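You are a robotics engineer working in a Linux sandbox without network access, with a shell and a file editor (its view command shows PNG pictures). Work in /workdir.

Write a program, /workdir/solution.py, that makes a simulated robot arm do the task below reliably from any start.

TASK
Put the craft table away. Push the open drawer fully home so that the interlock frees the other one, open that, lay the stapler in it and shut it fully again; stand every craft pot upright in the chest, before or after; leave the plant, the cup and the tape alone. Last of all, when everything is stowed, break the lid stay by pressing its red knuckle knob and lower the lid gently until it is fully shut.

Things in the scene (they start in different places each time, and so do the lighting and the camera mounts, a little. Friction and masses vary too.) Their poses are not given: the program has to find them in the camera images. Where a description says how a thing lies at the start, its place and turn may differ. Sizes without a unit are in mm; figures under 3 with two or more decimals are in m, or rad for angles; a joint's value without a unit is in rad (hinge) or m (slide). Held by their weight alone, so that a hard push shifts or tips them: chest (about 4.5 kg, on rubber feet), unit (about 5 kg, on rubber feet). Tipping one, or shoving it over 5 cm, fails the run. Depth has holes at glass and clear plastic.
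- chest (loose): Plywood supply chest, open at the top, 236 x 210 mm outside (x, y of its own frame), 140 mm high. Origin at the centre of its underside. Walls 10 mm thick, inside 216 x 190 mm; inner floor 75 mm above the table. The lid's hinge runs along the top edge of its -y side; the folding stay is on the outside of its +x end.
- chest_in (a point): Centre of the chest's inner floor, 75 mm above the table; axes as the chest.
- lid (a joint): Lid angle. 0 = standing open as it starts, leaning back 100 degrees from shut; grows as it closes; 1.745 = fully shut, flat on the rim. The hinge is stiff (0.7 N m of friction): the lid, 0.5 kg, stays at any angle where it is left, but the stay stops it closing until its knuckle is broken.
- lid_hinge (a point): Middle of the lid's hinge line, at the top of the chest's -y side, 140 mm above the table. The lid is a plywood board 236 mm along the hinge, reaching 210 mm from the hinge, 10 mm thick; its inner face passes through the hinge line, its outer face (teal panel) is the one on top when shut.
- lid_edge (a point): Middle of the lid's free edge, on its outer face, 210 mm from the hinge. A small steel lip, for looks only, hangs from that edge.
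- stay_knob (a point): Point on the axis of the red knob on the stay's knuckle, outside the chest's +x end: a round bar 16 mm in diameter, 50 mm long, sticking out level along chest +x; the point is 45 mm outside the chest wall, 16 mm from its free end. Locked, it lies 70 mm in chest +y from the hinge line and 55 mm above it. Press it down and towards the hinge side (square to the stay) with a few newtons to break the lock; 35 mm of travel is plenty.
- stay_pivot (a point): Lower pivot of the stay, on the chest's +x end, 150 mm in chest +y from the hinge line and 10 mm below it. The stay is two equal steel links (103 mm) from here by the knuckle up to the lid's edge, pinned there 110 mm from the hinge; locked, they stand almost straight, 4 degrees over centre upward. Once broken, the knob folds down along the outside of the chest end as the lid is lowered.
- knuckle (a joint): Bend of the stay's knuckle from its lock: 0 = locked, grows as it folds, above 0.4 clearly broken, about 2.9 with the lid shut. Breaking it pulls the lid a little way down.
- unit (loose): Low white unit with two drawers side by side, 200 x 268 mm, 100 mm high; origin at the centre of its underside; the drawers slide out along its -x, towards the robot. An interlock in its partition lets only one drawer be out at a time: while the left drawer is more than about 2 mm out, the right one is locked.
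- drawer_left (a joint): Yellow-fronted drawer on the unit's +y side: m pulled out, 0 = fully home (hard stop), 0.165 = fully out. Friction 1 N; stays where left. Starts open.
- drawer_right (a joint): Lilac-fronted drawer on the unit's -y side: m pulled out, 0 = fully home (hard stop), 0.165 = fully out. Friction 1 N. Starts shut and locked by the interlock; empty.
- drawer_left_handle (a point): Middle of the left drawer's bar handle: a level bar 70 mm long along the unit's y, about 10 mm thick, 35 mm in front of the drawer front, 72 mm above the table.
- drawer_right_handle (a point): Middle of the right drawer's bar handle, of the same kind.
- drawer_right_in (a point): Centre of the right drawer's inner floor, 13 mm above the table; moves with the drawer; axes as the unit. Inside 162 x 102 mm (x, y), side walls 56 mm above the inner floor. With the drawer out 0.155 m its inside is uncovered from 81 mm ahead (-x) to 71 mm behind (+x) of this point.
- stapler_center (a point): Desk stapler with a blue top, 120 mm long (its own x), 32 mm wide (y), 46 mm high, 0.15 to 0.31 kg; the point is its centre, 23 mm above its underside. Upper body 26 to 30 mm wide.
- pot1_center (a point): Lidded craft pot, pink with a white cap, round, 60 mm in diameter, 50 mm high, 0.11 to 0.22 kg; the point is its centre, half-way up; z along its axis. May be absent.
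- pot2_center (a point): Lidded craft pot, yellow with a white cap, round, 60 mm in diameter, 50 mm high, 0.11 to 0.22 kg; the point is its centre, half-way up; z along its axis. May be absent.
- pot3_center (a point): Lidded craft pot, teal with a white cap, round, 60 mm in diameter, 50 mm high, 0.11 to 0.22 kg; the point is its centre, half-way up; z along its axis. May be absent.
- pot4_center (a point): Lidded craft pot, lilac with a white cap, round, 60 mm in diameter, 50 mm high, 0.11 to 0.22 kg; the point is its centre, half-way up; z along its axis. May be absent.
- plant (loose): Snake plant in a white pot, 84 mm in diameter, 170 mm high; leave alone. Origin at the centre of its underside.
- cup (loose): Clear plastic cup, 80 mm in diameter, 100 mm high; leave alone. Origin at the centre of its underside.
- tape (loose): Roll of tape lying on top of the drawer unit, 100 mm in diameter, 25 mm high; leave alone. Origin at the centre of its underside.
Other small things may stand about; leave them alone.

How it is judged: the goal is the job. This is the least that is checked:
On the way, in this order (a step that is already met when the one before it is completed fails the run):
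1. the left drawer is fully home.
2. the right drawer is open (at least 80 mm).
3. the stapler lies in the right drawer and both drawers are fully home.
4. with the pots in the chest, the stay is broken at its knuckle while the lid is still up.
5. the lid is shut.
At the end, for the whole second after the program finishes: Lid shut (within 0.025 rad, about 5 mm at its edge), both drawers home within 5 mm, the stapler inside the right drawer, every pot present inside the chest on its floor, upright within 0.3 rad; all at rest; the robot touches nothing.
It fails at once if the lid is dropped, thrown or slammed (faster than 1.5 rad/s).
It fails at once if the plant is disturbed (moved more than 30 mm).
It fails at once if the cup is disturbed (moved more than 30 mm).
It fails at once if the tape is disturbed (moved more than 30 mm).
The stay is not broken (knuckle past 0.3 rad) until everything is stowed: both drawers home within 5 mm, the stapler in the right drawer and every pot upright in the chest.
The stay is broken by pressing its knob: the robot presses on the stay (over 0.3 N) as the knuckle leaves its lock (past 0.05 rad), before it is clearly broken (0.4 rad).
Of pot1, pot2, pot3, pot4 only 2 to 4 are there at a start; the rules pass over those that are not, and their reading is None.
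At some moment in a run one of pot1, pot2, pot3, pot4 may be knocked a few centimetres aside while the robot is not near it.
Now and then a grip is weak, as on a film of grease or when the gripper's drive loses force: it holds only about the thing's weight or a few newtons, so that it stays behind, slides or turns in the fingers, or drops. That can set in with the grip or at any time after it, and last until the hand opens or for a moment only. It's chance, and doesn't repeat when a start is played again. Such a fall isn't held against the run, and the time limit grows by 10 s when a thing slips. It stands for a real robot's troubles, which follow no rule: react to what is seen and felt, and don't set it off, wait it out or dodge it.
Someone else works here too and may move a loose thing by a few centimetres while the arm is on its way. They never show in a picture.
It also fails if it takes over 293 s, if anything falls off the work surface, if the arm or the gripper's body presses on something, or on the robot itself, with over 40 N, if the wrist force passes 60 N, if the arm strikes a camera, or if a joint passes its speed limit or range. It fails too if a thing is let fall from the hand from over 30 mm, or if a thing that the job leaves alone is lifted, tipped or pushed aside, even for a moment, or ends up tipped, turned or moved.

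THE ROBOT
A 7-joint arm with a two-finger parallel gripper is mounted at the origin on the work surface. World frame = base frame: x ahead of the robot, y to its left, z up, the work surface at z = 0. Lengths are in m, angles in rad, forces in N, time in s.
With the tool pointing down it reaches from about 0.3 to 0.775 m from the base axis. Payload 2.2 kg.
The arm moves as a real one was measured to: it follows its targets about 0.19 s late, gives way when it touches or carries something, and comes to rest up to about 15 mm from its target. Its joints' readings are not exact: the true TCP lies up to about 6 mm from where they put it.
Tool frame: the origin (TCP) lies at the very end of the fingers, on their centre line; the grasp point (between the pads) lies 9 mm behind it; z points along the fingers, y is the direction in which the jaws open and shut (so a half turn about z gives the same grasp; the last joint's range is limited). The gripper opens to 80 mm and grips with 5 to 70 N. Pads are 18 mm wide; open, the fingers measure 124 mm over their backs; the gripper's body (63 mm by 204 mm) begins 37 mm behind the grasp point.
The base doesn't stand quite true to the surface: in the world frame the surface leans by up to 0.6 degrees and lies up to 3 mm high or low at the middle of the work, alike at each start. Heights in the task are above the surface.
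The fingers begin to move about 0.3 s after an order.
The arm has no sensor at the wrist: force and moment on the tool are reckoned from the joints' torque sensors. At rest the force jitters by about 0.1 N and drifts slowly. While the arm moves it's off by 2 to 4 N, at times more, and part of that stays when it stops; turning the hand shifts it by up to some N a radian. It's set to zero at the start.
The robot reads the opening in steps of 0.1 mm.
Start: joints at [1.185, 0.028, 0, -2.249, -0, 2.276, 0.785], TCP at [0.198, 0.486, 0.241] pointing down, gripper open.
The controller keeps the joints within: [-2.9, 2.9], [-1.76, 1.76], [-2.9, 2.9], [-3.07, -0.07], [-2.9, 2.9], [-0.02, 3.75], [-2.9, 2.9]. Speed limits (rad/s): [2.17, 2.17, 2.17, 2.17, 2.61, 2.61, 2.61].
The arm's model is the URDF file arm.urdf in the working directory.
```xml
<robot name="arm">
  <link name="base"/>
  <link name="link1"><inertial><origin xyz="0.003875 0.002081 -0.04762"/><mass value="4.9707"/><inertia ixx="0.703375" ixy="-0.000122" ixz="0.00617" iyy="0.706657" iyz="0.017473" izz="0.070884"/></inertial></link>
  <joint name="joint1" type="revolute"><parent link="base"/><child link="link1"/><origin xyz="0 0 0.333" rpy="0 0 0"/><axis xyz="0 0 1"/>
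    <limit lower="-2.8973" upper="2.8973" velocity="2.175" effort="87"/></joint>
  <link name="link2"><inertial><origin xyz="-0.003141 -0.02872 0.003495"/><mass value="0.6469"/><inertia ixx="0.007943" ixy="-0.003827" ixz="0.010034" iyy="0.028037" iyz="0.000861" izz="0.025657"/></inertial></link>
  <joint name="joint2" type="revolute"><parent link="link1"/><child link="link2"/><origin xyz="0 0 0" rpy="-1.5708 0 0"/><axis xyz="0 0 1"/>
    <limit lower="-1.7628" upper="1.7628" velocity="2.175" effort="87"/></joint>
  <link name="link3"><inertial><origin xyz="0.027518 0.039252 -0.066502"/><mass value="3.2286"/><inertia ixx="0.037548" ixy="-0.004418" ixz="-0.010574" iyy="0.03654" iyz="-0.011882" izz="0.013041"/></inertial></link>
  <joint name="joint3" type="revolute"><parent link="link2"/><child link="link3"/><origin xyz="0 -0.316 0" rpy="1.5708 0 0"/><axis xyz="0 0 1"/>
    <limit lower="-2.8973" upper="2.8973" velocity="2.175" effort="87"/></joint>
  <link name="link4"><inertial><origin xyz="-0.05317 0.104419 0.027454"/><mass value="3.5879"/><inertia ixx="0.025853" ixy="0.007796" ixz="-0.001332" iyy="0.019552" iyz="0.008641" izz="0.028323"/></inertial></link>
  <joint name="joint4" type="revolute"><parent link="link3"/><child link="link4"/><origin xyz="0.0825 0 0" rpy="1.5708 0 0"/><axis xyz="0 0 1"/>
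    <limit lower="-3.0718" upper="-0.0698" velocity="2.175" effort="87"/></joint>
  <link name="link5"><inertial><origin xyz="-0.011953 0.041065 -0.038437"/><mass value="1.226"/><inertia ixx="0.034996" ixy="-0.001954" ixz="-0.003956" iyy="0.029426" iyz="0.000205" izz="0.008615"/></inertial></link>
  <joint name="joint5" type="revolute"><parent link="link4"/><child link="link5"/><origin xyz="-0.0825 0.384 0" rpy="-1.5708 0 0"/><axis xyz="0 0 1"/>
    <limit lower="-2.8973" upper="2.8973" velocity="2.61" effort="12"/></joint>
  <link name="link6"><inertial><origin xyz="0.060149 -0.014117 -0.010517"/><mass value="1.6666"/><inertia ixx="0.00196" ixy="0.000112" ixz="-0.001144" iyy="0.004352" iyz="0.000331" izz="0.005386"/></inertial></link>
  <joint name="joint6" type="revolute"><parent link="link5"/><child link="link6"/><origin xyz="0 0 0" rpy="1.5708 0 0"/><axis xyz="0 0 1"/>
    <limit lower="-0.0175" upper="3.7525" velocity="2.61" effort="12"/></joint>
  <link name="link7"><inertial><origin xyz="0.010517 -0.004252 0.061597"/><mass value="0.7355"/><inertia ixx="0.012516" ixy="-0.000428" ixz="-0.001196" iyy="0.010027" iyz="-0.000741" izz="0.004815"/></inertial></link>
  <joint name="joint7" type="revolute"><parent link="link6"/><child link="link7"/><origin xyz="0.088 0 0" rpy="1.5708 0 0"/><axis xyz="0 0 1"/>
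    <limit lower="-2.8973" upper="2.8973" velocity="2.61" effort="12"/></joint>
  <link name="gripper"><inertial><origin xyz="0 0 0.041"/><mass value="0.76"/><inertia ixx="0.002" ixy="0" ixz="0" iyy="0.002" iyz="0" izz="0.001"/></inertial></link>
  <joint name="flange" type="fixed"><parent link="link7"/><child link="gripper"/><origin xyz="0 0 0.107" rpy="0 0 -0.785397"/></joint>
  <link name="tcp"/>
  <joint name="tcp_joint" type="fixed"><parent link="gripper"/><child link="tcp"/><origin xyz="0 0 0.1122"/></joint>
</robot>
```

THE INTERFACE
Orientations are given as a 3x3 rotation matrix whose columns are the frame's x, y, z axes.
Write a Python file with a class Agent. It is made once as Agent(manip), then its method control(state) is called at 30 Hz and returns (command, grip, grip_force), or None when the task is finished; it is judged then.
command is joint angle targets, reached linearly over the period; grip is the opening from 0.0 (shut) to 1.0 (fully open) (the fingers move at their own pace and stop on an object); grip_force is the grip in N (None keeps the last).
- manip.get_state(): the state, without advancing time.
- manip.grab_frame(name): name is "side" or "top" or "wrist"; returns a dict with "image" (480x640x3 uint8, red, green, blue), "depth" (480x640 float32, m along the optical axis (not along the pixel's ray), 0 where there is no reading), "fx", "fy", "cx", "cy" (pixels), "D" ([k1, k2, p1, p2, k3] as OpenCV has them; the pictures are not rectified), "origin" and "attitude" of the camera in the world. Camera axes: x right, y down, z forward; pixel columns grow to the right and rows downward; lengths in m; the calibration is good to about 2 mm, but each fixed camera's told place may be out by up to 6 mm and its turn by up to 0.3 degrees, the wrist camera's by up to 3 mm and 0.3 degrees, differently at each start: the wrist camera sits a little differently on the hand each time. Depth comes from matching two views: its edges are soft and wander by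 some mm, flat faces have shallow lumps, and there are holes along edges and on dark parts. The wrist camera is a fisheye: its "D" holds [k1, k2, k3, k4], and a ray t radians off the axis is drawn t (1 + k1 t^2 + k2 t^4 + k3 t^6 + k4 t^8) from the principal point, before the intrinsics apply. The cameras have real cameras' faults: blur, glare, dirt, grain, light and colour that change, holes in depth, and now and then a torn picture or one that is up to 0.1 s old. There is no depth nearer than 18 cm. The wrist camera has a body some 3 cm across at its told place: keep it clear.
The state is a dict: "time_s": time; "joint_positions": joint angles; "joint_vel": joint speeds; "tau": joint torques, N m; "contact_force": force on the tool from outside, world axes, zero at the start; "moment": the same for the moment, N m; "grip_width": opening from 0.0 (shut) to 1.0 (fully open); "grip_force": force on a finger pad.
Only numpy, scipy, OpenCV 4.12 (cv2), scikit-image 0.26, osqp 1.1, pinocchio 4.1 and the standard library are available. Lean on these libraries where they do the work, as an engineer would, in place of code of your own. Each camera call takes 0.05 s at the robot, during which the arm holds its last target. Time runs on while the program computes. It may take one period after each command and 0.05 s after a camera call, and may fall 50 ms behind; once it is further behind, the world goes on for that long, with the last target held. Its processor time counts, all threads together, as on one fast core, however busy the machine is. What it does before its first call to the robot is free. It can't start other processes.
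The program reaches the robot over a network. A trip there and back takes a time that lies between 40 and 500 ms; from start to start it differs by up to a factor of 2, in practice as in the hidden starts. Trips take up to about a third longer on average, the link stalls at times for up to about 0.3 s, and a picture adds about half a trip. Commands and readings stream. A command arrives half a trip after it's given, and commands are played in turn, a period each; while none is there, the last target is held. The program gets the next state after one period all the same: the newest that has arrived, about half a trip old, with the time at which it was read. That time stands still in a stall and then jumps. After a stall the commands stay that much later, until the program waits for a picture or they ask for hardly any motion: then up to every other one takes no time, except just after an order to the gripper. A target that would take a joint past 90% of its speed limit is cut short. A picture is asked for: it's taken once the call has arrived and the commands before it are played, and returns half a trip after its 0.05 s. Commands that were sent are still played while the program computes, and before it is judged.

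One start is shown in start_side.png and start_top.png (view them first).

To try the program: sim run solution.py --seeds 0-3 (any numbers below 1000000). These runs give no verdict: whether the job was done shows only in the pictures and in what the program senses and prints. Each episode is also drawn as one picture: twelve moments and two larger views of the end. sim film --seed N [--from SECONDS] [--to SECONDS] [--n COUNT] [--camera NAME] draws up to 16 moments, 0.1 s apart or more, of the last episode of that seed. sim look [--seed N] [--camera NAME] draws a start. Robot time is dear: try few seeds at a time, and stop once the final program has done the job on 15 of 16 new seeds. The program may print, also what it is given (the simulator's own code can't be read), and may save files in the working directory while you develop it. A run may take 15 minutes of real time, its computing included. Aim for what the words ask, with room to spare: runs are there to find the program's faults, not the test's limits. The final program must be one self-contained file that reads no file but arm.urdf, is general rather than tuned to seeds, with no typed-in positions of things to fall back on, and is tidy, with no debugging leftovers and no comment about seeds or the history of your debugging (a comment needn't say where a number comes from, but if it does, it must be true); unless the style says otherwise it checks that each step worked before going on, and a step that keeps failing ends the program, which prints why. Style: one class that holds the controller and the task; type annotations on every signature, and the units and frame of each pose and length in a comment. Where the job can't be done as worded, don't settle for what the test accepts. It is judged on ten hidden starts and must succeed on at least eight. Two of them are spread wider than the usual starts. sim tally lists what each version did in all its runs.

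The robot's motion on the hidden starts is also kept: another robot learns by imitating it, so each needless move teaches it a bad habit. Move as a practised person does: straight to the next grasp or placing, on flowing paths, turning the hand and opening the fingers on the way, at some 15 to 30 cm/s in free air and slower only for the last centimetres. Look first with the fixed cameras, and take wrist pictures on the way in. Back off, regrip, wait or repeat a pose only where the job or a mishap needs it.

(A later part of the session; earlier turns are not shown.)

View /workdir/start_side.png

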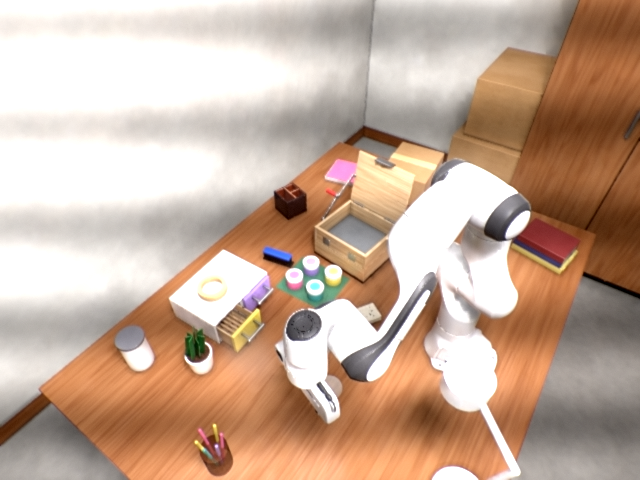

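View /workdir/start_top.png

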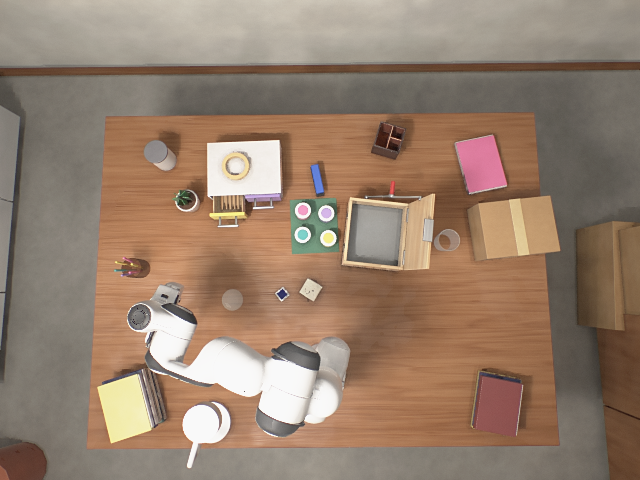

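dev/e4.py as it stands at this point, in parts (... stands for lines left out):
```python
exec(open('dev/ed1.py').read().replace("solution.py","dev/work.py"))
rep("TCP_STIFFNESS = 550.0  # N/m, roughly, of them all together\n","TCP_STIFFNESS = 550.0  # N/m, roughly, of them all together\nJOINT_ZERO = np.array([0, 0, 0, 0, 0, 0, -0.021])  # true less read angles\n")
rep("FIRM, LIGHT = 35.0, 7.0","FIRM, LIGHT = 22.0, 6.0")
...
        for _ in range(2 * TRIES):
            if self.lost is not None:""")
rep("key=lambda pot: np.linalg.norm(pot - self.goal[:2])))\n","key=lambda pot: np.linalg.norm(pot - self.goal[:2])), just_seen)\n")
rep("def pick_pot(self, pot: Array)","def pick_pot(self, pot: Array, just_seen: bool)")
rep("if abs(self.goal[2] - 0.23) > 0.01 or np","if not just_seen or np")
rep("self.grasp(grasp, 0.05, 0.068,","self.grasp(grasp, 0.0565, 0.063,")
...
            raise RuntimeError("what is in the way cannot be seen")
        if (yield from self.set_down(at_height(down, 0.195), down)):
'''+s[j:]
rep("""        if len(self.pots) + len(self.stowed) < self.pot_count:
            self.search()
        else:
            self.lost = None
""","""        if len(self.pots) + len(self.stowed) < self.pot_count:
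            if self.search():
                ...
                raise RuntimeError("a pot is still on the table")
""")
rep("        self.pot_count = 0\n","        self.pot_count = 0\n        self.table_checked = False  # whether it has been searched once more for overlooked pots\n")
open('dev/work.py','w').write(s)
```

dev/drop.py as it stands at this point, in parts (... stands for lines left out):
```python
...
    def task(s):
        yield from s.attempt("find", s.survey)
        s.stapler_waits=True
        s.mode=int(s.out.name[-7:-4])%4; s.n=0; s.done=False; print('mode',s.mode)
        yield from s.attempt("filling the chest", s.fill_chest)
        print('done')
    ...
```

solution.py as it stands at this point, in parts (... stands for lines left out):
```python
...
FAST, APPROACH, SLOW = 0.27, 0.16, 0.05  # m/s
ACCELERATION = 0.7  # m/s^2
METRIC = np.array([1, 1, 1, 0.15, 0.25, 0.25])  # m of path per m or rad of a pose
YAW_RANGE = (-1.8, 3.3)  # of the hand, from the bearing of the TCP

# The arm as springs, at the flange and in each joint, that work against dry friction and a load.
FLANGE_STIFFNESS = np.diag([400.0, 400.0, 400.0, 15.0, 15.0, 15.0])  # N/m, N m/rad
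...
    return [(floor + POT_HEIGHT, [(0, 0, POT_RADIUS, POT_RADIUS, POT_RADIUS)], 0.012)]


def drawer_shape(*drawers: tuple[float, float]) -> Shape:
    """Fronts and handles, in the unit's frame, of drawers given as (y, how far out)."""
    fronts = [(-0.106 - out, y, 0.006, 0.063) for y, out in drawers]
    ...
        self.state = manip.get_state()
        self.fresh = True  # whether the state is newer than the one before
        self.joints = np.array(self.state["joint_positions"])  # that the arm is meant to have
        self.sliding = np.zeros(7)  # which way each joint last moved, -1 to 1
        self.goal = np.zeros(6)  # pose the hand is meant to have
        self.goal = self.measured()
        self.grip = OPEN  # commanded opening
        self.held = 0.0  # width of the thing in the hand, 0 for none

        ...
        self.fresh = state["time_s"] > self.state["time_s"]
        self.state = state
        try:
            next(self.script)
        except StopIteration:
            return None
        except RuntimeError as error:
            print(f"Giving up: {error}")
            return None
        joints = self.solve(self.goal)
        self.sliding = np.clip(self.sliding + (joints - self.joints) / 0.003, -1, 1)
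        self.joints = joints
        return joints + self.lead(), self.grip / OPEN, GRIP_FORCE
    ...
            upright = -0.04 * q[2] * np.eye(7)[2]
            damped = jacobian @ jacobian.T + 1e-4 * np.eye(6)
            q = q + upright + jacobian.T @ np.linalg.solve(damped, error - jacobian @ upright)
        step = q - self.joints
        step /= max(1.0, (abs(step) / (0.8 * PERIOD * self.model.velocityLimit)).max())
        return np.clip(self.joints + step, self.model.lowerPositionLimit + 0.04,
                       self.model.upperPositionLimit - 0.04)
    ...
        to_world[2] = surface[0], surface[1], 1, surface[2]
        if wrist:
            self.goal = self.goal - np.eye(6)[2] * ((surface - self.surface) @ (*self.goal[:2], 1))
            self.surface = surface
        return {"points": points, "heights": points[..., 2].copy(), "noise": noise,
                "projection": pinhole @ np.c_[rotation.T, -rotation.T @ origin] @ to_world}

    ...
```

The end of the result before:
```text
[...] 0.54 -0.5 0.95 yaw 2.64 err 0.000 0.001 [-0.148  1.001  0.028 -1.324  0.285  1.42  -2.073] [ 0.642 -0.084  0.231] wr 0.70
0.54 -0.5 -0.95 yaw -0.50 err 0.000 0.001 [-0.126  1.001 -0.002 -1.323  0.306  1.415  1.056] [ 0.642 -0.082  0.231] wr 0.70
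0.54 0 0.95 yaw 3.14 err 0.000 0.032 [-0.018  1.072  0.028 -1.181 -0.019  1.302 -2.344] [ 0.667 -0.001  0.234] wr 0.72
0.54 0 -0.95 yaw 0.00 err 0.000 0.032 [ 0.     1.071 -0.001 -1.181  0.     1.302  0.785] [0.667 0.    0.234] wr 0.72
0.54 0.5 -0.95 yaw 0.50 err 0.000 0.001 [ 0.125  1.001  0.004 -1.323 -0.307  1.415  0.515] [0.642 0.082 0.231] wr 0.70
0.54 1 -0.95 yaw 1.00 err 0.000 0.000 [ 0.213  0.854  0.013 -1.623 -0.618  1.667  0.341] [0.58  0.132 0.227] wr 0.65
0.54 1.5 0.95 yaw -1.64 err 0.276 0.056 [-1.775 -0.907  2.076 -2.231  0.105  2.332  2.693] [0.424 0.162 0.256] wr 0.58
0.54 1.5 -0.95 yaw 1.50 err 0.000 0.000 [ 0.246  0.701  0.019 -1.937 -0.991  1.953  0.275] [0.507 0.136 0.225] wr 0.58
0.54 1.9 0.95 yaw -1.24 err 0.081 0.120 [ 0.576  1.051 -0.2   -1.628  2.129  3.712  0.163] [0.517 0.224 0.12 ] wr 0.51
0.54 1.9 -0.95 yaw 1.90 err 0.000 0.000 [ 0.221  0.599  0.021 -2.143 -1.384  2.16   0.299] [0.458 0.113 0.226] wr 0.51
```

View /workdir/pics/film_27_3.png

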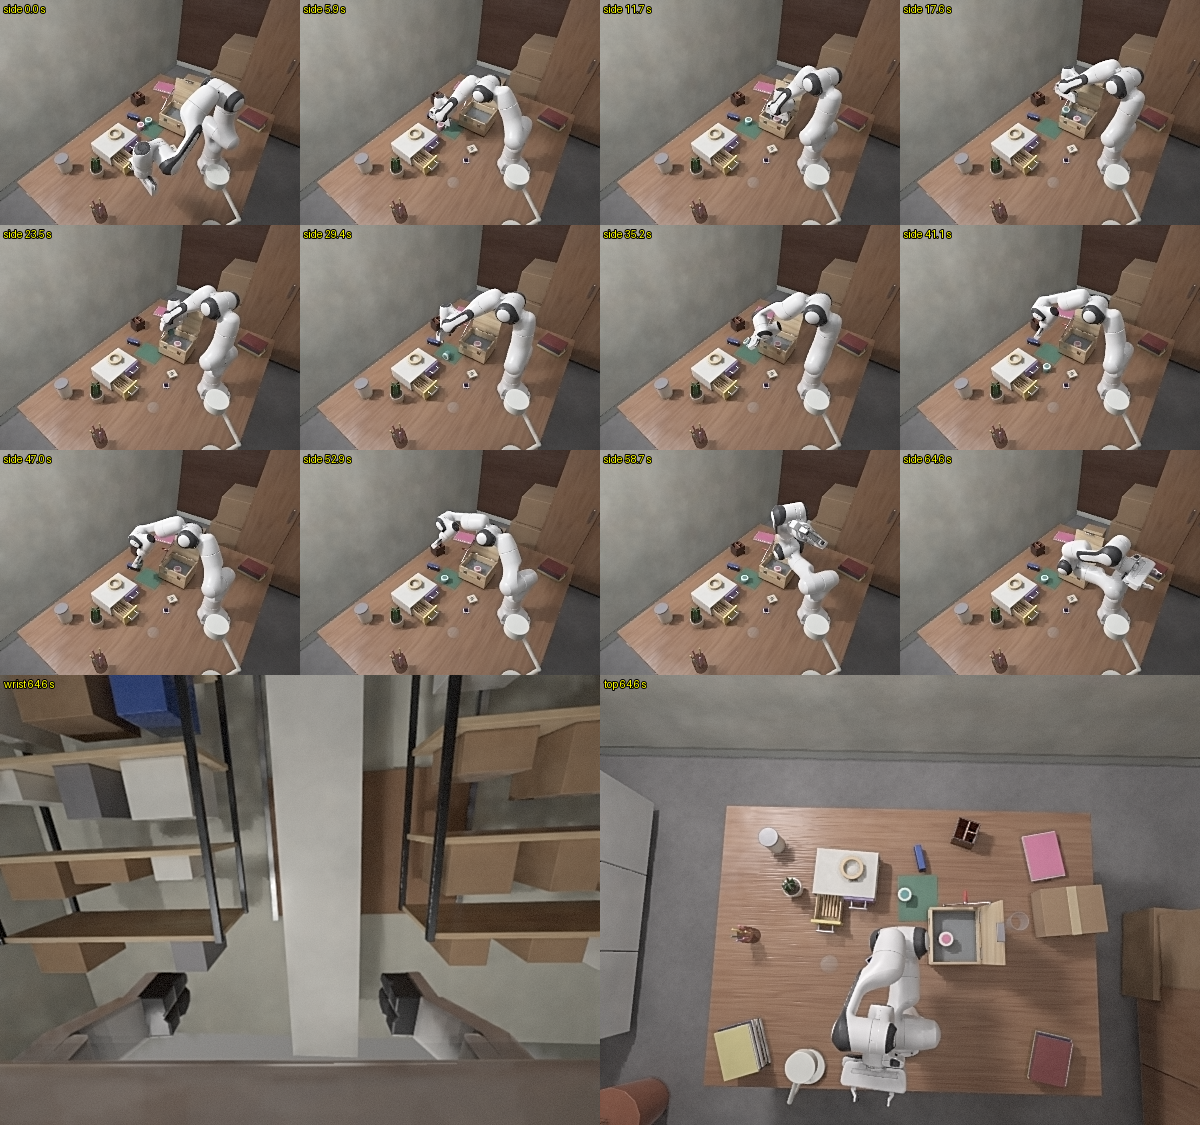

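```bash
cd /workdir; cat > dev/e5.py <<'E'
exec(open('dev/ed1.py').read().replace("solution.py","dev/work.py"))
rep("POT_TURN = 0.95  # most that the hand is pitched to right a fallen pot","POT_TURN = (-0.95, 1.15)  # how far the hand can be pitched at the table to right a fallen pot")
rep("YAW_RANGE = (-1.8, 3.3)  # of the hand, from the bearing of the TCP","YAW_RANGE = (-1.8, 3.3)  # of the hand, from the bearing of the TCP\nREACH = (0.3, 0.74)  # from the base axis, for looking down from above")
rep("""            next(self.script)
        except""","""            next(self.script)
            joints = self.solve(self.goal)
        except""")
rep("""        joints = self.solve(self.goal)
        self.sliding""","""        self.sliding""")
rep("""        step = q - self.joints
""","""        if np.linalg.norm(error[:3]) > 0.02:
            raise TimeoutError(f"the point {pose[:3].round(2)} is out of reach")
        step = q - self.joints
""")
rep("""        yaws = reachable_yaws(self.lost, self.goal[3], 0.4)
        poses = [np.array([*self.lost, 0.23, yaw, 0, 0]) for yaw in yaws]""","""        radius = np.linalg.norm(self.lost)
        point = self.lost * np.clip(radius, *REACH) / radius
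        yaws = reachable_yaws(point, self.goal[3], 0.4)
        poses = [np.array([*point, 0.23, yaw, 0, 0]) for yaw in yaws]""")
rep("""            self.surface = surface
""","""            self.surface, self.seen_from = surface, self.goal
""")
rep("        self.grip = OPEN  #","        self.seen_from: Optional[Array] = None  # the goal when the last wrist picture was taken\n        self.grip = OPEN  #")
func('stow_pots','''    def stow_pots(self, choose: Callable[[], list[Array]]) -> Steps:
        """Stands the pots that `choose` lists in the chest, and any that goes astray meanwhile."""
        for _ in range(5 * TRIES):
            if self.lost is not None:
                yield from self.attempt("recovering a pot", self.recover_pot)
            elif choose():
                yield from self.attempt("stowing a pot", lambda: self.stow_pot(choose))
            else:
                return
        raise TimeoutError("the pots cannot be got upright into the chest")

''')
i=s.index('        """Stands the nearest of the pots'); j=s.index("        # The picture is taken from where")
s=s[:i]+'''        """Stands the nearest of the pots that `choose` lists in the chest, unless one has gone astray."""
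        if self.lost is not None or not (self.held or choose()):
            return
        if not self.held:
            yield from self.pick_pot(min(choose(), key=lambda pot: np.linalg.norm(pot - self.goal[:2])))
'''+s[j:]
rep("def pick_pot(self, pot: Array, just_seen: bool)","def pick_pot(self, pot: Array)")
rep("if not just_seen or np.linalg.norm(pot - self.goal[:2]) > 0.06:","if self.goal is not self.seen_from or self.grip < OPEN or np.linalg.norm(pot - self.goal[:2]) > 0.06:")
i=s.index("        for points in self.strays(view):\n            centre"); j=s.index("        if len(self.pots) + len(self.stowed) < self.pot_count:")
s=s[:i]+'''        for points in self.strays(view):
            centre, axis, misfit = fit_pot(points)
            cap = cap_direction(view, centre, axis)
            self.note('fallen', len(points), centre, cap, misfit)
            if misfit > 0.002:
                continue
            if cap[2] < 0.98 or min(abs(centre[2] - POT_HEIGHT / 2 - floor) for floor in (0, CHEST_FLOOR)) > 0.008:
                yield from self.right_pot(centre, cap)
                return
            if centre[2] < CHEST_FLOOR:
                self.pots.append(centre[:2])
            else:
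                self.stowed.append(to_own(self.chest, centre[:2]))
'''+s[j:]
rep("""        self.grip_force = FIRM
        if self.held:
            yield from self.lay_pot(0.0, 0.0, 0.0)""","""        if self.held:
            yield from self.lay_pot(0.0, 0.0)""")
func('right_pot','''    def right_pot(self, centre: Array, cap: Array) -> Steps:
        """Grips a fallen pot from above and lays it down turned; both vectors are in the table frame.

        Gripped across, it is swung about the jaws. Where there is only room to grip its flat ends it
        is just moved into the open, and where there is no room at all it is first dragged out.
        """
        self.lost, opening = centre[:2], 0.07
        tilt, heading = np.arccos(cap[2]), np.arctan2(cap[1], cap[0])
        yaws = reachable_yaws(centre, heading, np.pi / 16)
        askew = abs(np.sin(yaws - heading)) * np.sin(tilt)  # 0 across the pot, 1 on its flat ends
        fitting = (askew < 0.4) | (askew > 0.92)
        costs = np.minimum(5 * askew, 1 + 25 * (1 - askew)) + 0.2 * abs(yaws - self.goal[3])
        poses = [np.array([*centre[:2], centre[2] - 0.002, yaw, 0, 0]) for yaw in yaws[fitting]]
        stowed = [outline(pot_shape(CHEST_FLOOR), (*to_table(self.chest, pot), 0)) for pot in self.stowed]
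        obstacles = np.vstack([self.obstacles(self.pots), *stowed])
        grasp = roomiest(poses, 0.5 * costs[fitting], opening, obstacles)
        self.note('grasp', grasp, clearance(grasp, opening, obstacles))
        if clearance(grasp, opening, obstacles) < 0.002:
            yield from self.drag_pot(centre + [0, 0, pot_half_height(tilt)], obstacles)
            return
        self.grip = opening
        yield from self.grasp(grasp, 0.045, opening - 0.002)
        ahead, aside = to_own((0, 0, grasp[3]), cap[:2])
        if abs(aside) > 0.7:
            yield from self.lay_pot(0.0, tilt)
        else:
            swing = (np.arctan2(ahead, cap[2]) + 2.6) % (2 * np.pi) - 2.6  # upside down counts as positive
            pitch = float(np.clip(swing, *POT_TURN))
            yield from self.lay_pot(pitch, abs(swing - pitch))

    def drag_pot(self, top: Array, obstacles: Array) -> Steps:
        """Presses on a pot's top and slides it away from the obstacles, all in the table frame."""
        angles = np.linspace(0, 2 * np.pi, 24, endpoint=False)
        shifts = 0.035 * np.c_[np.cos(angles), np.sin(angles), 0 * angles]
        tall = obstacles[obstacles[:, 2] > top[2] - 0.03]
        shift = max(shifts, key=lambda shift: (np.linalg.norm((tall - top - shift)[:, :2], axis=1) - 0.25 * tall[:, 2]).min())
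        yaws = reachable_yaws(top, self.goal[3], 0.2)
        poses = [np.array([*(top - 0.15 * shift), yaw, 0, 0]) for yaw in yaws]
        press = roomiest(poses, 0.3 * abs(yaws - self.goal[3]), 0.0, tall[tall[:, 2] > top[2] + 0.003])
        press = at_height(press, top[2] - 0.006)
        self.note('drag', press, shift)
        self.grip = 0.0
        yield from self.move([at_height(press, top[2] + 0.09), press], slow_end=0.03)
        yield from self.settle()
        yield from self.move([press + np.r_[1.2 * shift, 0, 0, 0]], SLOW)
        yield from self.settle()
        self.lost = (top + shift)[:2]

''')
func('lay_pot','''    def lay_pot(self, pitch: float, tilt: float) -> Steps:
        """Sets the held pot down in the open with the hand at `pitch`, which leaves the pot at `tilt`.

        A pitched hand points towards the base or sideways, where the wrist has no singularity.
        """
        obstacles = self.obstacles(self.pots)
        yaws = np.linspace(1.3, 3.1, 7) if pitch > 0.3 else np.linspace(-0.9, 1.8, 10)  # from the bearing
        poses, costs = [], []
        for radius, bearing in itertools.product(np.linspace(0.37, 0.47, 5), np.linspace(-0.4, 0.7, 19)):
            point = radius * np.array([np.cos(bearing), np.sin(bearing)])
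            room = min(np.linalg.norm(obstacles[:, :2] - point, axis=1).min(),
                       box_distance(to_own(self.chest, point), *CHEST_OUTSIDE))
            for yaw in yaws if room > 0.05 else []:
                pose = np.array([*point, pot_half_height(tilt) - 0.002, bearing + yaw, pitch, 0])
                wrist = backed_off(pose, 0.22)[:3] + [0, 0, 0.05]
                cramped = np.linalg.norm(obstacles - wrist, axis=1).min() < 0.13
                poses.append(pose)
                costs.append(3 * cramped + 0.2 * abs(pose[3] - self.goal[3]) + 3 * abs(bearing) - 30 * min(room, 0.11))
        if not poses:
            raise RuntimeError("there is no room to lay it down")
        down = roomiest(poses, costs, OPEN, obstacles)
        self.lost = down[:2]
        yield from self.move([self.lifted(at_height(down, 0.21)), at_height(down, 0.2) * [1, 1, 1, 1, 0.5, 0]])
        yield from self.set_down(at_height(down, 0.12), down)
        yield from self.release(OPEN, OPEN - 0.005)

''')
rep('''def drawer_shape(''','''def pot_half_height(tilt: float) -> float:
    """How far a pot reaches above and below its centre when its axis is `tilt` from upright."""
    return POT_RADIUS * abs(np.sin(tilt)) + POT_HEIGHT / 2 * abs(np.cos(tilt))


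def drawer_shape(''')
open('dev/work.py','w').write(s)
E
python3 dev/e5.py; sed -i "s/s.mode=int(s.out.name\[-7:-4\])%4/s.mode=int(s.unit[0]*1e4)%4/" dev/drop.py;  time dev/r.sh 2-5 dev/drop.py | grep -vE "glance|STEP find|^0.0 "
```

```text
seed 2: stopped at 73.17 s: the program stopped with an error, or used up its computing time (73.17 s, 4.56 s of it while the program computed)
  peaks (forces smoothed over 0.04 s; joint_speed as a share of its limit): {'wrist_N': 16.28, 'joint_speed': 0.55}; upsets: ['chest was moved 19 mm at 9.3 s', 'pot3 knocked at 49.6 s']
  printed:
    Traceback (most recent call last):
      File "/workdir/dev/drop.py", line 13, in control
        r=super().control(st)
      File "/workdir/dev/dbg.py", line 26, in control
        r=super().control(st)
      File "/workdir/dev/work.py", line 442, in control
        next(self.script)
        ~~~~^^^^^^^^^^^^^
      File "/workdir/dev/drop.py", line 10, in task
        yield from s.attempt("filling the chest", s.fill_chest)
      File "/workdir/dev/work.py", line 811, in attempt
        yield from step()
      File "/workdir/dev/work.py", line 1158, in fill_chest
        yield from self.stow_pots(lambda: self.pots)
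      File "/workdir/dev/work.py", line 988, in stow_pots
        yield from self.attempt("recovering a pot", self.recover_pot)
      File "/workdir/dev/work.py", line 811, in attempt
        yield from step()
      File "/workdir/dev/work.py", line 1054, in recover_pot
        view = yield from self.look_for_lost()
               ^^^^^^^^^^^^^^^^^^^^^^^^^^^^^^^
      File "/workdir/dev/work.py", line 849, in look_for_lost
        return (yield from self.look_from(pose, OPEN))
                ^^^^^^^^^^^^^^^^^^^^^^^^^^^^^^^^^^^^^
      File "/workdir/dev/work.py", line 838, in look_from
        return self.look("wrist")
               ~~~~~~~~~^^^^^^^^^
      File "/workdir/dev/work.py", line 607, in look
        frame = self.manip.grab_frame(camera)
      File "/workdir/dev/dbg.py", line 10, in grab_frame
        pickle.dump(('frame',n,a.state['time_s'],f,{k:getattr(a,k) for k in ('unit','chest','stapler','goal','surface','pots','stowed','left_out','right_out','held')}),a.out); a.out.flush(); return f
        ~~~~~~~~~~~^^^^^^^^^^^^^^^^^^^^^^^^^^^^^^^^^^^^^^^^^^^^^^^^^^^^^^^^^^^^^^^^^^^^^^^^^^^^^^^^^^^^^^^^^^^^^^^^^^^^^^^^^^^^^^^^^^^^^^^^^^^^^^^^^^^^^^^^^^^^^^^^^^^^^^^^^^^
    OSError: [Errno 27] File too large
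    log 15
    mode 0
    17.9 s, stowing a pot: it slipped from the fingers
    35.2 s, recovering a pot: a finger landed on something
    39.1 s, recovering a pot: a finger landed on something
    43.5 s, recovering a pot: the grasp missed
    57.0 s, recovering a pot: the grasp missed
    65.5 s, recovering a pot: the hand met something
    71.7 s, recovering a pot: a finger landed on something
seed 3: ran (80.0 s, 1.54 s of it while the program computed)
  peaks (forces smoothed over 0.04 s; joint_speed as a share of its limit): {'wrist_N': 14.04, 'joint_speed': 0.67}; upsets: ['chest was moved 25 mm at 7.6 s', 'pot3 knocked at 42.4 s']
  printed:
    log 16
    mode 1
    17.6 s, stowing a pot: it slipped from the fingers
    35.7 s, recovering a pot: the hand met something
    47.1 s, recovering a pot: the grasp missed
    done
seed 4: ran (71.68 s, 0.95 s of it while the program computed)
  peaks (forces smoothed over 0.04 s; joint_speed as a share of its limit): {'wrist_N': 8.96, 'joint_speed': 0.54}
  printed:
    log 17
    mode 3
    17.6 s, stowing a pot: it slipped from the fingers
    done
seed 5: ran (75.42 s, 1.25 s of it while the program computed)
  peaks (forces smoothed over 0.04 s; joint_speed as a share of its limit): {'wrist_N': 8.95, 'joint_speed': 0.54}; upsets: ['pot4 knocked at 54.9 s']
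  printed:
    log 14
    mode 3
    17.2 s, stowing a pot: it slipped from the fingers
    43.5 s, stowing a pot: it slipped from the fingers
    done
seed 2 drawn, picture: /workdir/pics/film_31_2.png
seed 3 drawn, picture: /workdir/pics/film_31_3.png
seed 4 drawn, picture: /workdir/pics/film_31_4.png
seed 5 drawn, picture: /workdir/pics/film_31_5.png
4 run
== note 14
0.9 STEP filling the chest
0.9 STEP stowing a pot
3.4 pots [0.544  0.0002] [0.4385 0.0123] [ 0.4226 -0.0653] [ 0.5206 -0.0932]
3.4 grasp [0.4385 0.0123 0.029  1.4805 0.     0.    ]
6.0 held 0.0592 21.9843 [ 0.0007  0.0001 -0.0003 -0.002   0.0013 -0.0004]
8.1 chest [ 0.3826 -0.2648 -0.0894] 0.3698
8.1 stowed 
10.2 down [ 0.3782 -0.2243  0.104   1.4814  0.      0.    ] [-0.0018  0.0017  0.0069 -0.0013  0.0018  0.0058]
10.8 STEP stowing a pot
12.2 pots [ 0.5434 -0.0018] [ 0.4249 -0.0696] [ 0.5237 -0.0954]
12.2 grasp [ 0.4249 -0.0696  0.029   1.7814  0.      0.    ]
14.1 stowed [-0.0098  0.0431]
14.8 held 0.0591 21.9972 [ 0.0005 -0.0003 -0.0005 -0.002   0.0014 -0.    ]
16.2 STAGE [0.0079 0.0714 0.2508]
16.7 chest [ 0.3826 -0.2653 -0.0917] 0.4507
16.7 stowed [-0.009   0.0424]
17.2 STEP stowing a pot
17.2 STEP recovering a pot
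17.9 pots [ 0.5434 -0.0018] [ 0.5237 -0.0954]
17.9 stowed [-0.0008 -0.0185] [-0.0093  0.0416]
17.9 fallen 4693 [ 0.3819 -0.2857  0.1   ] [ 0.0015 -0.0008 -1.    ] 0.0004
17.9 grasp [ 0.3819 -0.2857  0.098   1.4588  0.      0.    ] 0.0080
21.0 held 0.0589 21.9749 [-0.0007  0.0011 -0.001   0.0007  0.001   0.0016]
25.9 down [0.3099 0.2021 0.0356 1.8778 1.15   0.    ] [-0.001  -0.0017  0.0082  0.0048 -0.0083 -0.003 ]
26.9 STEP recovering a pot
29.2 pots [ 0.5434 -0.0018] [ 0.5237 -0.0954]
29.2 stowed [-0.0093  0.0416]
29.2 fallen 4217 [0.3225 0.1946 0.0288] [-0.2832  0.9586  0.0297] 0.0004
29.2 grasp [0.3225 0.1946 0.0268 1.8581 0.     0.    ] 0.0223
32.4 held 0.0586 21.9973 [ 0.0009 -0.0004 -0.0006 -0.0016  0.0002  0.0001]
36.1 down [0.3099 0.2021 0.0325 1.8778 1.15   0.    ] [-0.001  -0.0017  0.0082  0.0045 -0.0086 -0.0026]
37.4 STEP recovering a pot
39.8 pots [0.3161 0.1964] [ 0.5434 -0.0018] [ 0.5237 -0.0954]
39.8 stowed [-0.0093  0.0416]
39.8 STEP stowing a pot
39.8 grasp [0.3161 0.1964 0.029  1.8778 0.     0.    ]
42.1 stowed [-0.0083  0.0435]
42.8 held 0.0588 21.9910 [ 0.001  -0.0005 -0.0006 -0.0021  0.0004  0.0001]
43.5 STEP stowing a pot
43.5 STEP recovering a pot
44.2 pots [0.3197 0.1988] [ 0.5434 -0.0018] [ 0.5237 -0.0954]
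44.2 stowed [-0.0083  0.0435]
44.2 STEP stowing a pot
44.2 grasp [0.3197 0.1988 0.029  1.8758 0.     0.    ]
47.0 stowed [-0.0067  0.0429]
47.7 held 0.0588 21.9919 [ 0.0011 -0.0004 -0.0005 -0.0025  0.0008  0.0001]
50.6 chest [ 0.3823 -0.2654 -0.0915] 0.3801
50.6 stowed [-0.0083  0.0425]
52.6 down [ 0.3779 -0.3132  0.104   1.4792  0.      0.    ] [-0.001   0.0017  0.0084 -0.0019  0.0024  0.0044]
53.2 STEP stowing a pot
55.1 pots [ 0.5284 -0.0997] [ 0.548  -0.0028]
55.1 grasp [ 0.5284 -0.0997  0.029   0.5067  0.      0.    ]
57.2 stowed [-0.0092  0.0415] [ 0.0105 -0.0606]
57.9 held 0.0588 21.9626 [ 0.0005 -0.0003  0.0002 -0.0011  0.0003 -0.0013]
59.9 chest [ 0.3842 -0.2668 -0.1041] 0.2655
59.9 stowed [ 0.0143 -0.0638] [-0.0092  0.0415]
61.9 down [ 0.4472 -0.2412  0.104   0.0941  0.      0.    ] [-0.0015  0.0009  0.0081  0.0016 -0.005   0.0013]
62.4 STEP stowing a pot
64.3 pots [ 0.5476 -0.0056]
64.3 grasp [ 0.5476 -0.0056  0.029  -1.0019  0.      0.    ]
66.2 stowed [0.0601 0.0327] [-0.0082  0.0423] [ 0.0128 -0.0627]
66.9 held 0.0587 21.9723 [-0.0006 -0.0007 -0.0003 -0.0006 -0.0006 -0.0041]
69.3 chest [ 0.3842 -0.2678 -0.0939] 0.2391
69.3 stowed [0.0601 0.0301] [ 0.0126 -0.0635] [-0.0082  0.0423]
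71.5 down [ 0.3169 -0.2574  0.104  -0.0917  0.      0.    ] [-0.0007  0.0012  0.008  -0.0006 -0.0029 -0.    ]
73.9 chest [ 0.3834 -0.2656 -0.0888] 0.4264
73.9 stowed [0.0574 0.0303] [-0.0687  0.0053] [-0.009  0.042] [ 0.0111 -0.0631]
== note 15
0.7 STEP filling the chest
0.7 STEP stowing a pot
3.0 pots [0.4877 0.1174] [0.4654 0.0303] [0.5739 0.0323]
3.0 grasp [0.4877 0.1174 0.029  1.5351 0.     0.    ]
5.8 held 0.0590 21.9831 [ 0.0006  0.      0.0003 -0.0018  0.0019 -0.0003]
8.3 chest [ 0.4425 -0.2571 -0.1653] 0.3694
8.3 stowed 
10.3 down [ 0.4412 -0.2164  0.104   1.4055  0.      0.    ] [-0.0016  0.0012  0.0069  0.0006  0.001   0.005 ]
10.9 STEP stowing a pot
12.6 pots [0.5693 0.0206] [0.4717 0.0269]
12.6 grasp [0.4717 0.0269 0.029  1.0055 0.     0.    ]
14.5 stowed [-0.0265  0.0469]
15.2 held 0.0588 21.9699 [ 0.0007 -0.0005 -0.0001  0.0006  0.0003 -0.0008]
16.6 STAGE [-0.0091  0.1504  0.2396]
17.6 chest [ 0.4595 -0.2671 -0.1587] 0.5080
17.6 stowed [-0.0268  0.0468]
17.9 STEP stowing a pot
17.9 STEP recovering a pot
18.7 pots [0.5693 0.0206]
18.7 stowed [-0.0266  0.046 ]
18.7 STEP recovering a pot
22.1 pots [0.5693 0.0206]
22.1 stowed [-0.0266  0.046 ]
22.1 fallen 4106 [0.4673 0.3046 0.0794] [-0.0926 -0.1772 -0.9798] 0.0044
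22.1 fallen 6279 [0.6569 0.2702 0.1128] [-0.3484 -0.7588 -0.5503] 0.0028
22.1 fallen 782 [0.6173 0.1682 0.076 ] [0.0001 0.1519 0.9884] 0.0058
22.1 STEP recovering a pot
26.3 pots [0.5693 0.0206]
26.3 stowed [-0.0266  0.046 ]
26.3 fallen 2565 [ 0.4296 -0.3865  0.0767] [ 0.7913  0.5315 -0.3022] 0.0131
26.3 fallen 18353 [ 0.459  -0.3268  0.0798] [ 0.6403 -0.2188  0.7363] 0.0162
26.3 STEP recovering a pot
29.7 pots [0.5693 0.0206]
29.7 stowed [-0.0266  0.046 ]
29.7 STEP recovering a pot
32.1 pots [0.5693 0.0206]
32.1 stowed [-0.0266  0.046 ]
32.1 fallen 3674 [0.4632 0.2954 0.0289] [-0.9464  0.3221  0.0263] 0.0003
32.1 grasp [0.4632 0.2954 0.0269 3.0099 0.     0.    ] 0.0068
35.2 STEP recovering a pot
36.4 pots [0.5693 0.0206]
36.4 stowed [-0.0266  0.046 ]
36.4 fallen 4382 [0.4632 0.2981 0.0288] [-0.9406  0.339   0.0197] 0.0004
36.4 grasp [0.4632 0.2981 0.0268 2.992  0.     0.    ] 0.0054
39.1 STEP recovering a pot
40.4 pots [0.5693 0.0206]
40.4 stowed [-0.0266  0.046 ]
40.4 fallen 4504 [0.4632 0.298  0.0289] [-0.946   0.3235  0.0211] 0.0003
40.4 grasp [0.4632 0.298  0.0269 3.0084 0.     0.    ] 0.0071
43.5 STEP recovering a pot
44.8 pots [0.5693 0.0206]
44.8 stowed [-0.0266  0.046 ]
44.8 fallen 4937 [0.4633 0.3002 0.0292] [-0.9729  0.2308 -0.0132] 0.0026
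44.8 STEP recovering a pot
49.0 pots [0.5693 0.0206]
49.0 stowed [-0.0266  0.046 ]
49.0 fallen 5361 [ 0.4304 -0.3923  0.0983] [0.7951 0.4795 0.3714] 0.0144
49.0 fallen 16472 [ 0.4642 -0.3277  0.0797] [-0.6978  0.2213  0.6813] 0.0163
49.0 STEP recovering a pot
53.3 pots [0.5693 0.0206]
53.3 stowed [-0.0266  0.046 ]
53.3 fallen 4083 [0.4623 0.2968 0.029 ] [-0.9572  0.2877  0.0319] 0.0003
53.3 grasp [0.4623 0.2968 0.027  3.0459 0.     0.    ] 0.0073
57.0 STEP recovering a pot
58.3 pots [0.5693 0.0206]
58.3 stowed [-0.0266  0.046 ]
58.3 fallen 4947 [0.4627 0.2971 0.0292] [-0.9878  0.1551 -0.0121] 0.0027
58.3 STEP recovering a pot
62.5 pots [0.5693 0.0206]
62.5 stowed [-0.0266  0.046 ]
62.5 fallen 10512 [ 0.5163 -0.3266  0.0669] [-0.0494 -0.2174  0.9748] 0.0054
62.5 fallen 6255 [ 0.4684 -0.4026  0.0983] [0.807  0.4337 0.4008] 0.0105
62.5 STEP recovering a pot
64.3 pots [0.5693 0.0206]
64.3 stowed [-0.0266  0.046 ]
64.3 fallen 39301 [ 0.5434 -0.403   0.0896] [-0.7471 -0.1492  0.6477] 0.0401
64.3 STEP recovering a pot
65.5 STEP recovering a pot
68.9 pots [0.5693 0.0206]
68.9 stowed [-0.0266  0.046 ]
68.9 fallen 4295 [0.4622 0.2944 0.0289] [-0.9722  0.2331  0.0223] 0.0003
68.9 grasp [0.4622 0.2944 0.0269 3.1026 0.     0.    ] 0.0035
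71.7 STEP recovering a pot
== note 16
0.5 STEP filling the chest
0.5 STEP stowing a pot
3.4 pots [ 0.5976 -0.0084] [ 0.5752 -0.0906]
3.4 grasp [ 0.5976 -0.0084  0.029   1.6033  0.      0.    ]
6.0 held 0.0592 22.0002 [ 0.0003  0.0003  0.0005 -0.0017  0.0029 -0.0011]
8.3 chest [ 0.3659 -0.2106  0.0155] 0.4221
8.3 stowed 
10.2 down [ 0.3573 -0.1707  0.104   1.5862  0.      0.    ] [-0.0013  0.0011  0.0081 -0.0018  0.0013  0.0043]
10.7 STEP stowing a pot
12.4 pots [ 0.5789 -0.0932]
12.4 grasp [ 0.5789 -0.0932  0.029   1.1862  0.      0.    ]
14.3 stowed [-0.0057  0.0408]
15.2 held 0.0591 21.9993 [ 0.0003 -0.0003  0.0004 -0.0017 -0.0005 -0.0013]
16.4 STAGE [0.1527 0.0846 0.2274]
17.4 chest [ 0.3657 -0.2106  0.0186] 0.4809
17.4 stowed [-0.0153  0.038 ]
17.6 STEP stowing a pot
17.6 STEP recovering a pot
18.4 pots 
18.4 stowed [-0.0154  0.0367]
18.4 fallen 5981 [ 0.4311 -0.1554  0.104 ] [-0.7267  0.6868  0.0144] 0.0004
18.4 grasp [ 0.4311 -0.1554  0.102   2.3844  0.      0.    ] -0.0037
18.4 drag [ 0.4325 -0.1503  0.1284  1.5894  0.      0.    ] [-0.0091 -0.0338  0.    ]
22.7 STEP recovering a pot
24.0 pots 
24.0 stowed [-0.0158  0.0368]
24.0 fallen 5448 [ 0.417  -0.1686  0.1043] [-0.899   0.4378  0.013 ] 0.0004
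24.0 grasp [ 0.417  -0.1686  0.1023  2.6884  0.      0.    ] 0.0009
24.0 drag [ 0.4157 -0.1635  0.1287  1.7894  0.      0.    ] [ 0.0091 -0.0338  0.    ]
28.2 STEP recovering a pot
29.5 pots 
29.5 stowed [-0.0161  0.0367]
29.5 fallen 5275 [ 0.4101 -0.183   0.104 ] [-0.9771  0.2113  0.0257] 0.0005
29.5 grasp [ 0.4101 -0.183   0.102   2.7323  0.      0.    ] 0.0114
32.7 held 0.0612 19.5740 [-0.0012  0.0012 -0.0015 -0.0023  0.005   0.0002]
35.7 STEP recovering a pot
39.7 down [0.4698 0.0131 0.023  1.8278 0.     0.    ] [-0.0018 -0.0004  0.0081 -0.0025  0.0028  0.0023]
42.2 pots 
42.2 stowed [-0.0161  0.0367]
42.2 fallen 4535 [0.4694 0.0135 0.0288] [-0.4167  0.9088  0.02  ] 0.0004
42.2 grasp [0.4694 0.0135 0.0268 2.0007 0.     0.    ] 0.0470
47.1 STEP recovering a pot
48.3 pots 
48.3 stowed [-0.0161  0.0367]
48.3 fallen 5296 [0.4465 0.0878 0.0289] [-0.5256  0.8505  0.0185] 0.0004
48.3 grasp [0.4465 0.0878 0.0269 0.3572 0.     0.    ] 0.0059
51.8 held 0.0521 20.6952 [ 0.0007 -0.0006 -0.0003  0.0011 -0.0004 -0.0007]
55.0 down [0.4448 0.0124 0.0285 0.6278 0.     0.    ] [-0.0016 -0.0002  0.0077 -0.0012 -0.0026  0.0002]
56.1 STEP recovering a pot
57.3 pots 
57.3 stowed [-0.0161  0.0367]
57.3 fallen 4040 [0.4443 0.0104 0.0288] [-0.7124  0.7013  0.0263] 0.0003
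57.3 grasp [ 0.4443  0.0104  0.0268 -0.7775  0.      0.    ] 0.0204
60.8 held 0.0584 21.9903 [-0.0002 -0.0007 -0.0008  0.0008 -0.0019 -0.0034]
64.5 down [ 0.4698  0.0131  0.0355 -0.2722 -0.95    0.    ] [-0.0007 -0.0015  0.0087 -0.013   0.0059 -0.0124]
65.9 STEP recovering a pot
68.0 pots [0.4978 0.0039]
68.0 stowed [-0.0109  0.0433]
68.0 STEP stowing a pot
68.0 grasp [ 0.4978  0.0039  0.029  -0.7722  0.      0.    ]
70.6 stowed [-0.0169  0.0376]
71.3 held 0.0590 21.9988 [-0.0003 -0.0008 -0.0005  0.0006 -0.0007 -0.0039]
74.2 chest [ 0.3656 -0.2105  0.0149] 0.3897
74.2 stowed [-0.0147  0.0388]
76.4 down [ 0.3663 -0.2585  0.104   1.5856  0.      0.    ] [-0.001   0.0014  0.0088 -0.0013  0.0019  0.004 ]
78.2 chest [ 0.3658 -0.2098  0.0194] 0.5053
78.2 stowed [-0.0012 -0.049 ] [-0.0145  0.0368]
== note 17
0.8 STEP filling the chest
0.8 STEP stowing a pot
3.4 pots [ 0.5603 -0.0655] [0.549  0.0165] [0.4617 0.0172] [ 0.4477 -0.0722]
3.4 grasp [0.4617 0.0172 0.029  0.8251 0.     0.    ]
6.4 held 0.0587 21.9635 [ 0.0007  0.     -0.0002 -0.0016  0.0013  0.0002]
8.6 chest [ 0.4916 -0.2552 -0.1636] 0.3823
8.6 stowed 
10.6 down [ 0.4902 -0.2145  0.104   1.4071  0.      0.    ] [-0.0017  0.0012  0.0079  0.0003  0.0019  0.0052]
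11.1 STEP stowing a pot
12.4 pots [ 0.5589 -0.0677] [ 0.4536 -0.0768] [0.5486 0.0137]
12.4 grasp [ 0.4536 -0.0768  0.029   1.4071  0.      0.    ]
14.4 stowed [-0.0104  0.0379]
15.2 held 0.0588 21.9852 [ 0.0007 -0.0001 -0.0002 -0.0043  0.0012 -0.0005]
16.5 STAGE [-0.0264  0.0747  0.2462]
17.1 chest [ 0.4917 -0.2558 -0.1596] 0.4802
17.1 stowed [-0.0096  0.0389]
17.6 STEP stowing a pot
17.6 STEP recovering a pot
18.2 pots [ 0.5589 -0.0677] [0.5486 0.0137]
18.2 stowed [-0.0149 -0.0334] [-0.0098  0.0379]
18.2 fallen 5028 [ 0.4728 -0.2885  0.1001] [-0.0004 -0.0003 -1.    ] 0.0003
18.2 grasp [ 0.4728 -0.2885  0.0981  1.5005  0.      0.    ] 0.0081
21.5 held 0.0584 21.9868 [-0.0004  0.0015 -0.0007 -0.0039  0.0036 -0.0003]
26.4 down [0.3416 0.1422 0.0356 2.2944 1.15   0.    ] [-0.0005 -0.0022  0.0076  0.0023 -0.008  -0.0015]
27.6 STEP recovering a pot
29.8 pots [ 0.5589 -0.0677] [0.5486 0.0137]
29.8 stowed [-0.0098  0.0379]
29.8 fallen 4175 [0.3561 0.1339 0.0288] [-0.6564  0.7537  0.0345] 0.0004
29.8 grasp [0.3561 0.1339 0.0268 2.2873 0.     0.    ] 0.0353
32.9 held 0.0586 21.9899 [ 0.0007 -0.0005 -0.0007 -0.0022  0.0009  0.0007]
36.8 down [0.3416 0.1422 0.0325 2.2944 1.15   0.    ] [-0.0006 -0.0013  0.0069  0.0042 -0.0092 -0.002 ]
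38.2 STEP recovering a pot
40.5 pots [0.3512 0.1317] [ 0.5589 -0.0677] [0.5486 0.0137]
40.5 stowed [-0.0098  0.0379]
40.5 STEP stowing a pot
40.5 grasp [0.3512 0.1317 0.029  2.2944 0.     0.    ]
43.0 stowed [-0.009   0.0384]
43.8 held 0.0591 21.9992 [ 0.0008 -0.0005 -0.0007 -0.0023  0.001   0.0006]
46.6 chest [ 0.4914 -0.2557 -0.1609] 0.3878
46.6 stowed [-0.0091  0.0393]
48.8 down [ 0.4837 -0.3031  0.104   1.4098  0.      0.    ] [-0.0011  0.0018  0.0009 -0.0016  0.0051  0.0031]
49.5 STEP stowing a pot
51.3 pots [ 0.5609 -0.0674] [0.5506 0.014 ]
51.3 grasp [ 0.5609 -0.0674  0.029   0.9373  0.      0.    ]
53.3 stowed [-0.009   0.0404] [-0.0039 -0.0437]
54.1 held 0.0588 21.9649 [ 0.0004 -0.0005  0.0004  0.0002  0.     -0.0015]
56.2 chest [ 0.4919 -0.2558 -0.1567] 0.2868
56.2 stowed [ 0.0023 -0.0458] [-0.009   0.0404]
58.3 down [ 0.5561 -0.2335  0.104   0.0415  0.      0.    ] [-0.0012  0.0009  0.0075 -0.0007 -0.002   0.0028]
58.8 STEP stowing a pot
60.5 pots [0.5525 0.0149]
60.5 grasp [ 0.5525  0.0149  0.029  -0.1546  0.      0.    ]
62.5 stowed [-0.0097  0.0393] [-0.0027 -0.0432] [0.0592 0.0337]
63.3 held 0.0588 21.9944 [ 0.     -0.0008  0.     -0.0014 -0.0007 -0.0023]
65.5 chest [ 0.4922 -0.2561 -0.1607] 0.2326
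65.5 stowed [0.0602 0.0323] [ 0.001 -0.045] [-0.0097  0.0393]
67.6 down [ 0.4257 -0.2413  0.104  -0.1586  0.      0.    ] [-0.0014  0.0013  0.0073 -0.0018 -0.0048  0.0011]
70.1 chest [ 0.4922 -0.2565 -0.1586] 0.4263
70.1 stowed [-0.0018 -0.0439] [0.0578 0.0323] [-0.0095  0.0394] [-0.0698  0.0052]

real	5m48.990s
user	0m0.136s
sys	0m0.079s
```

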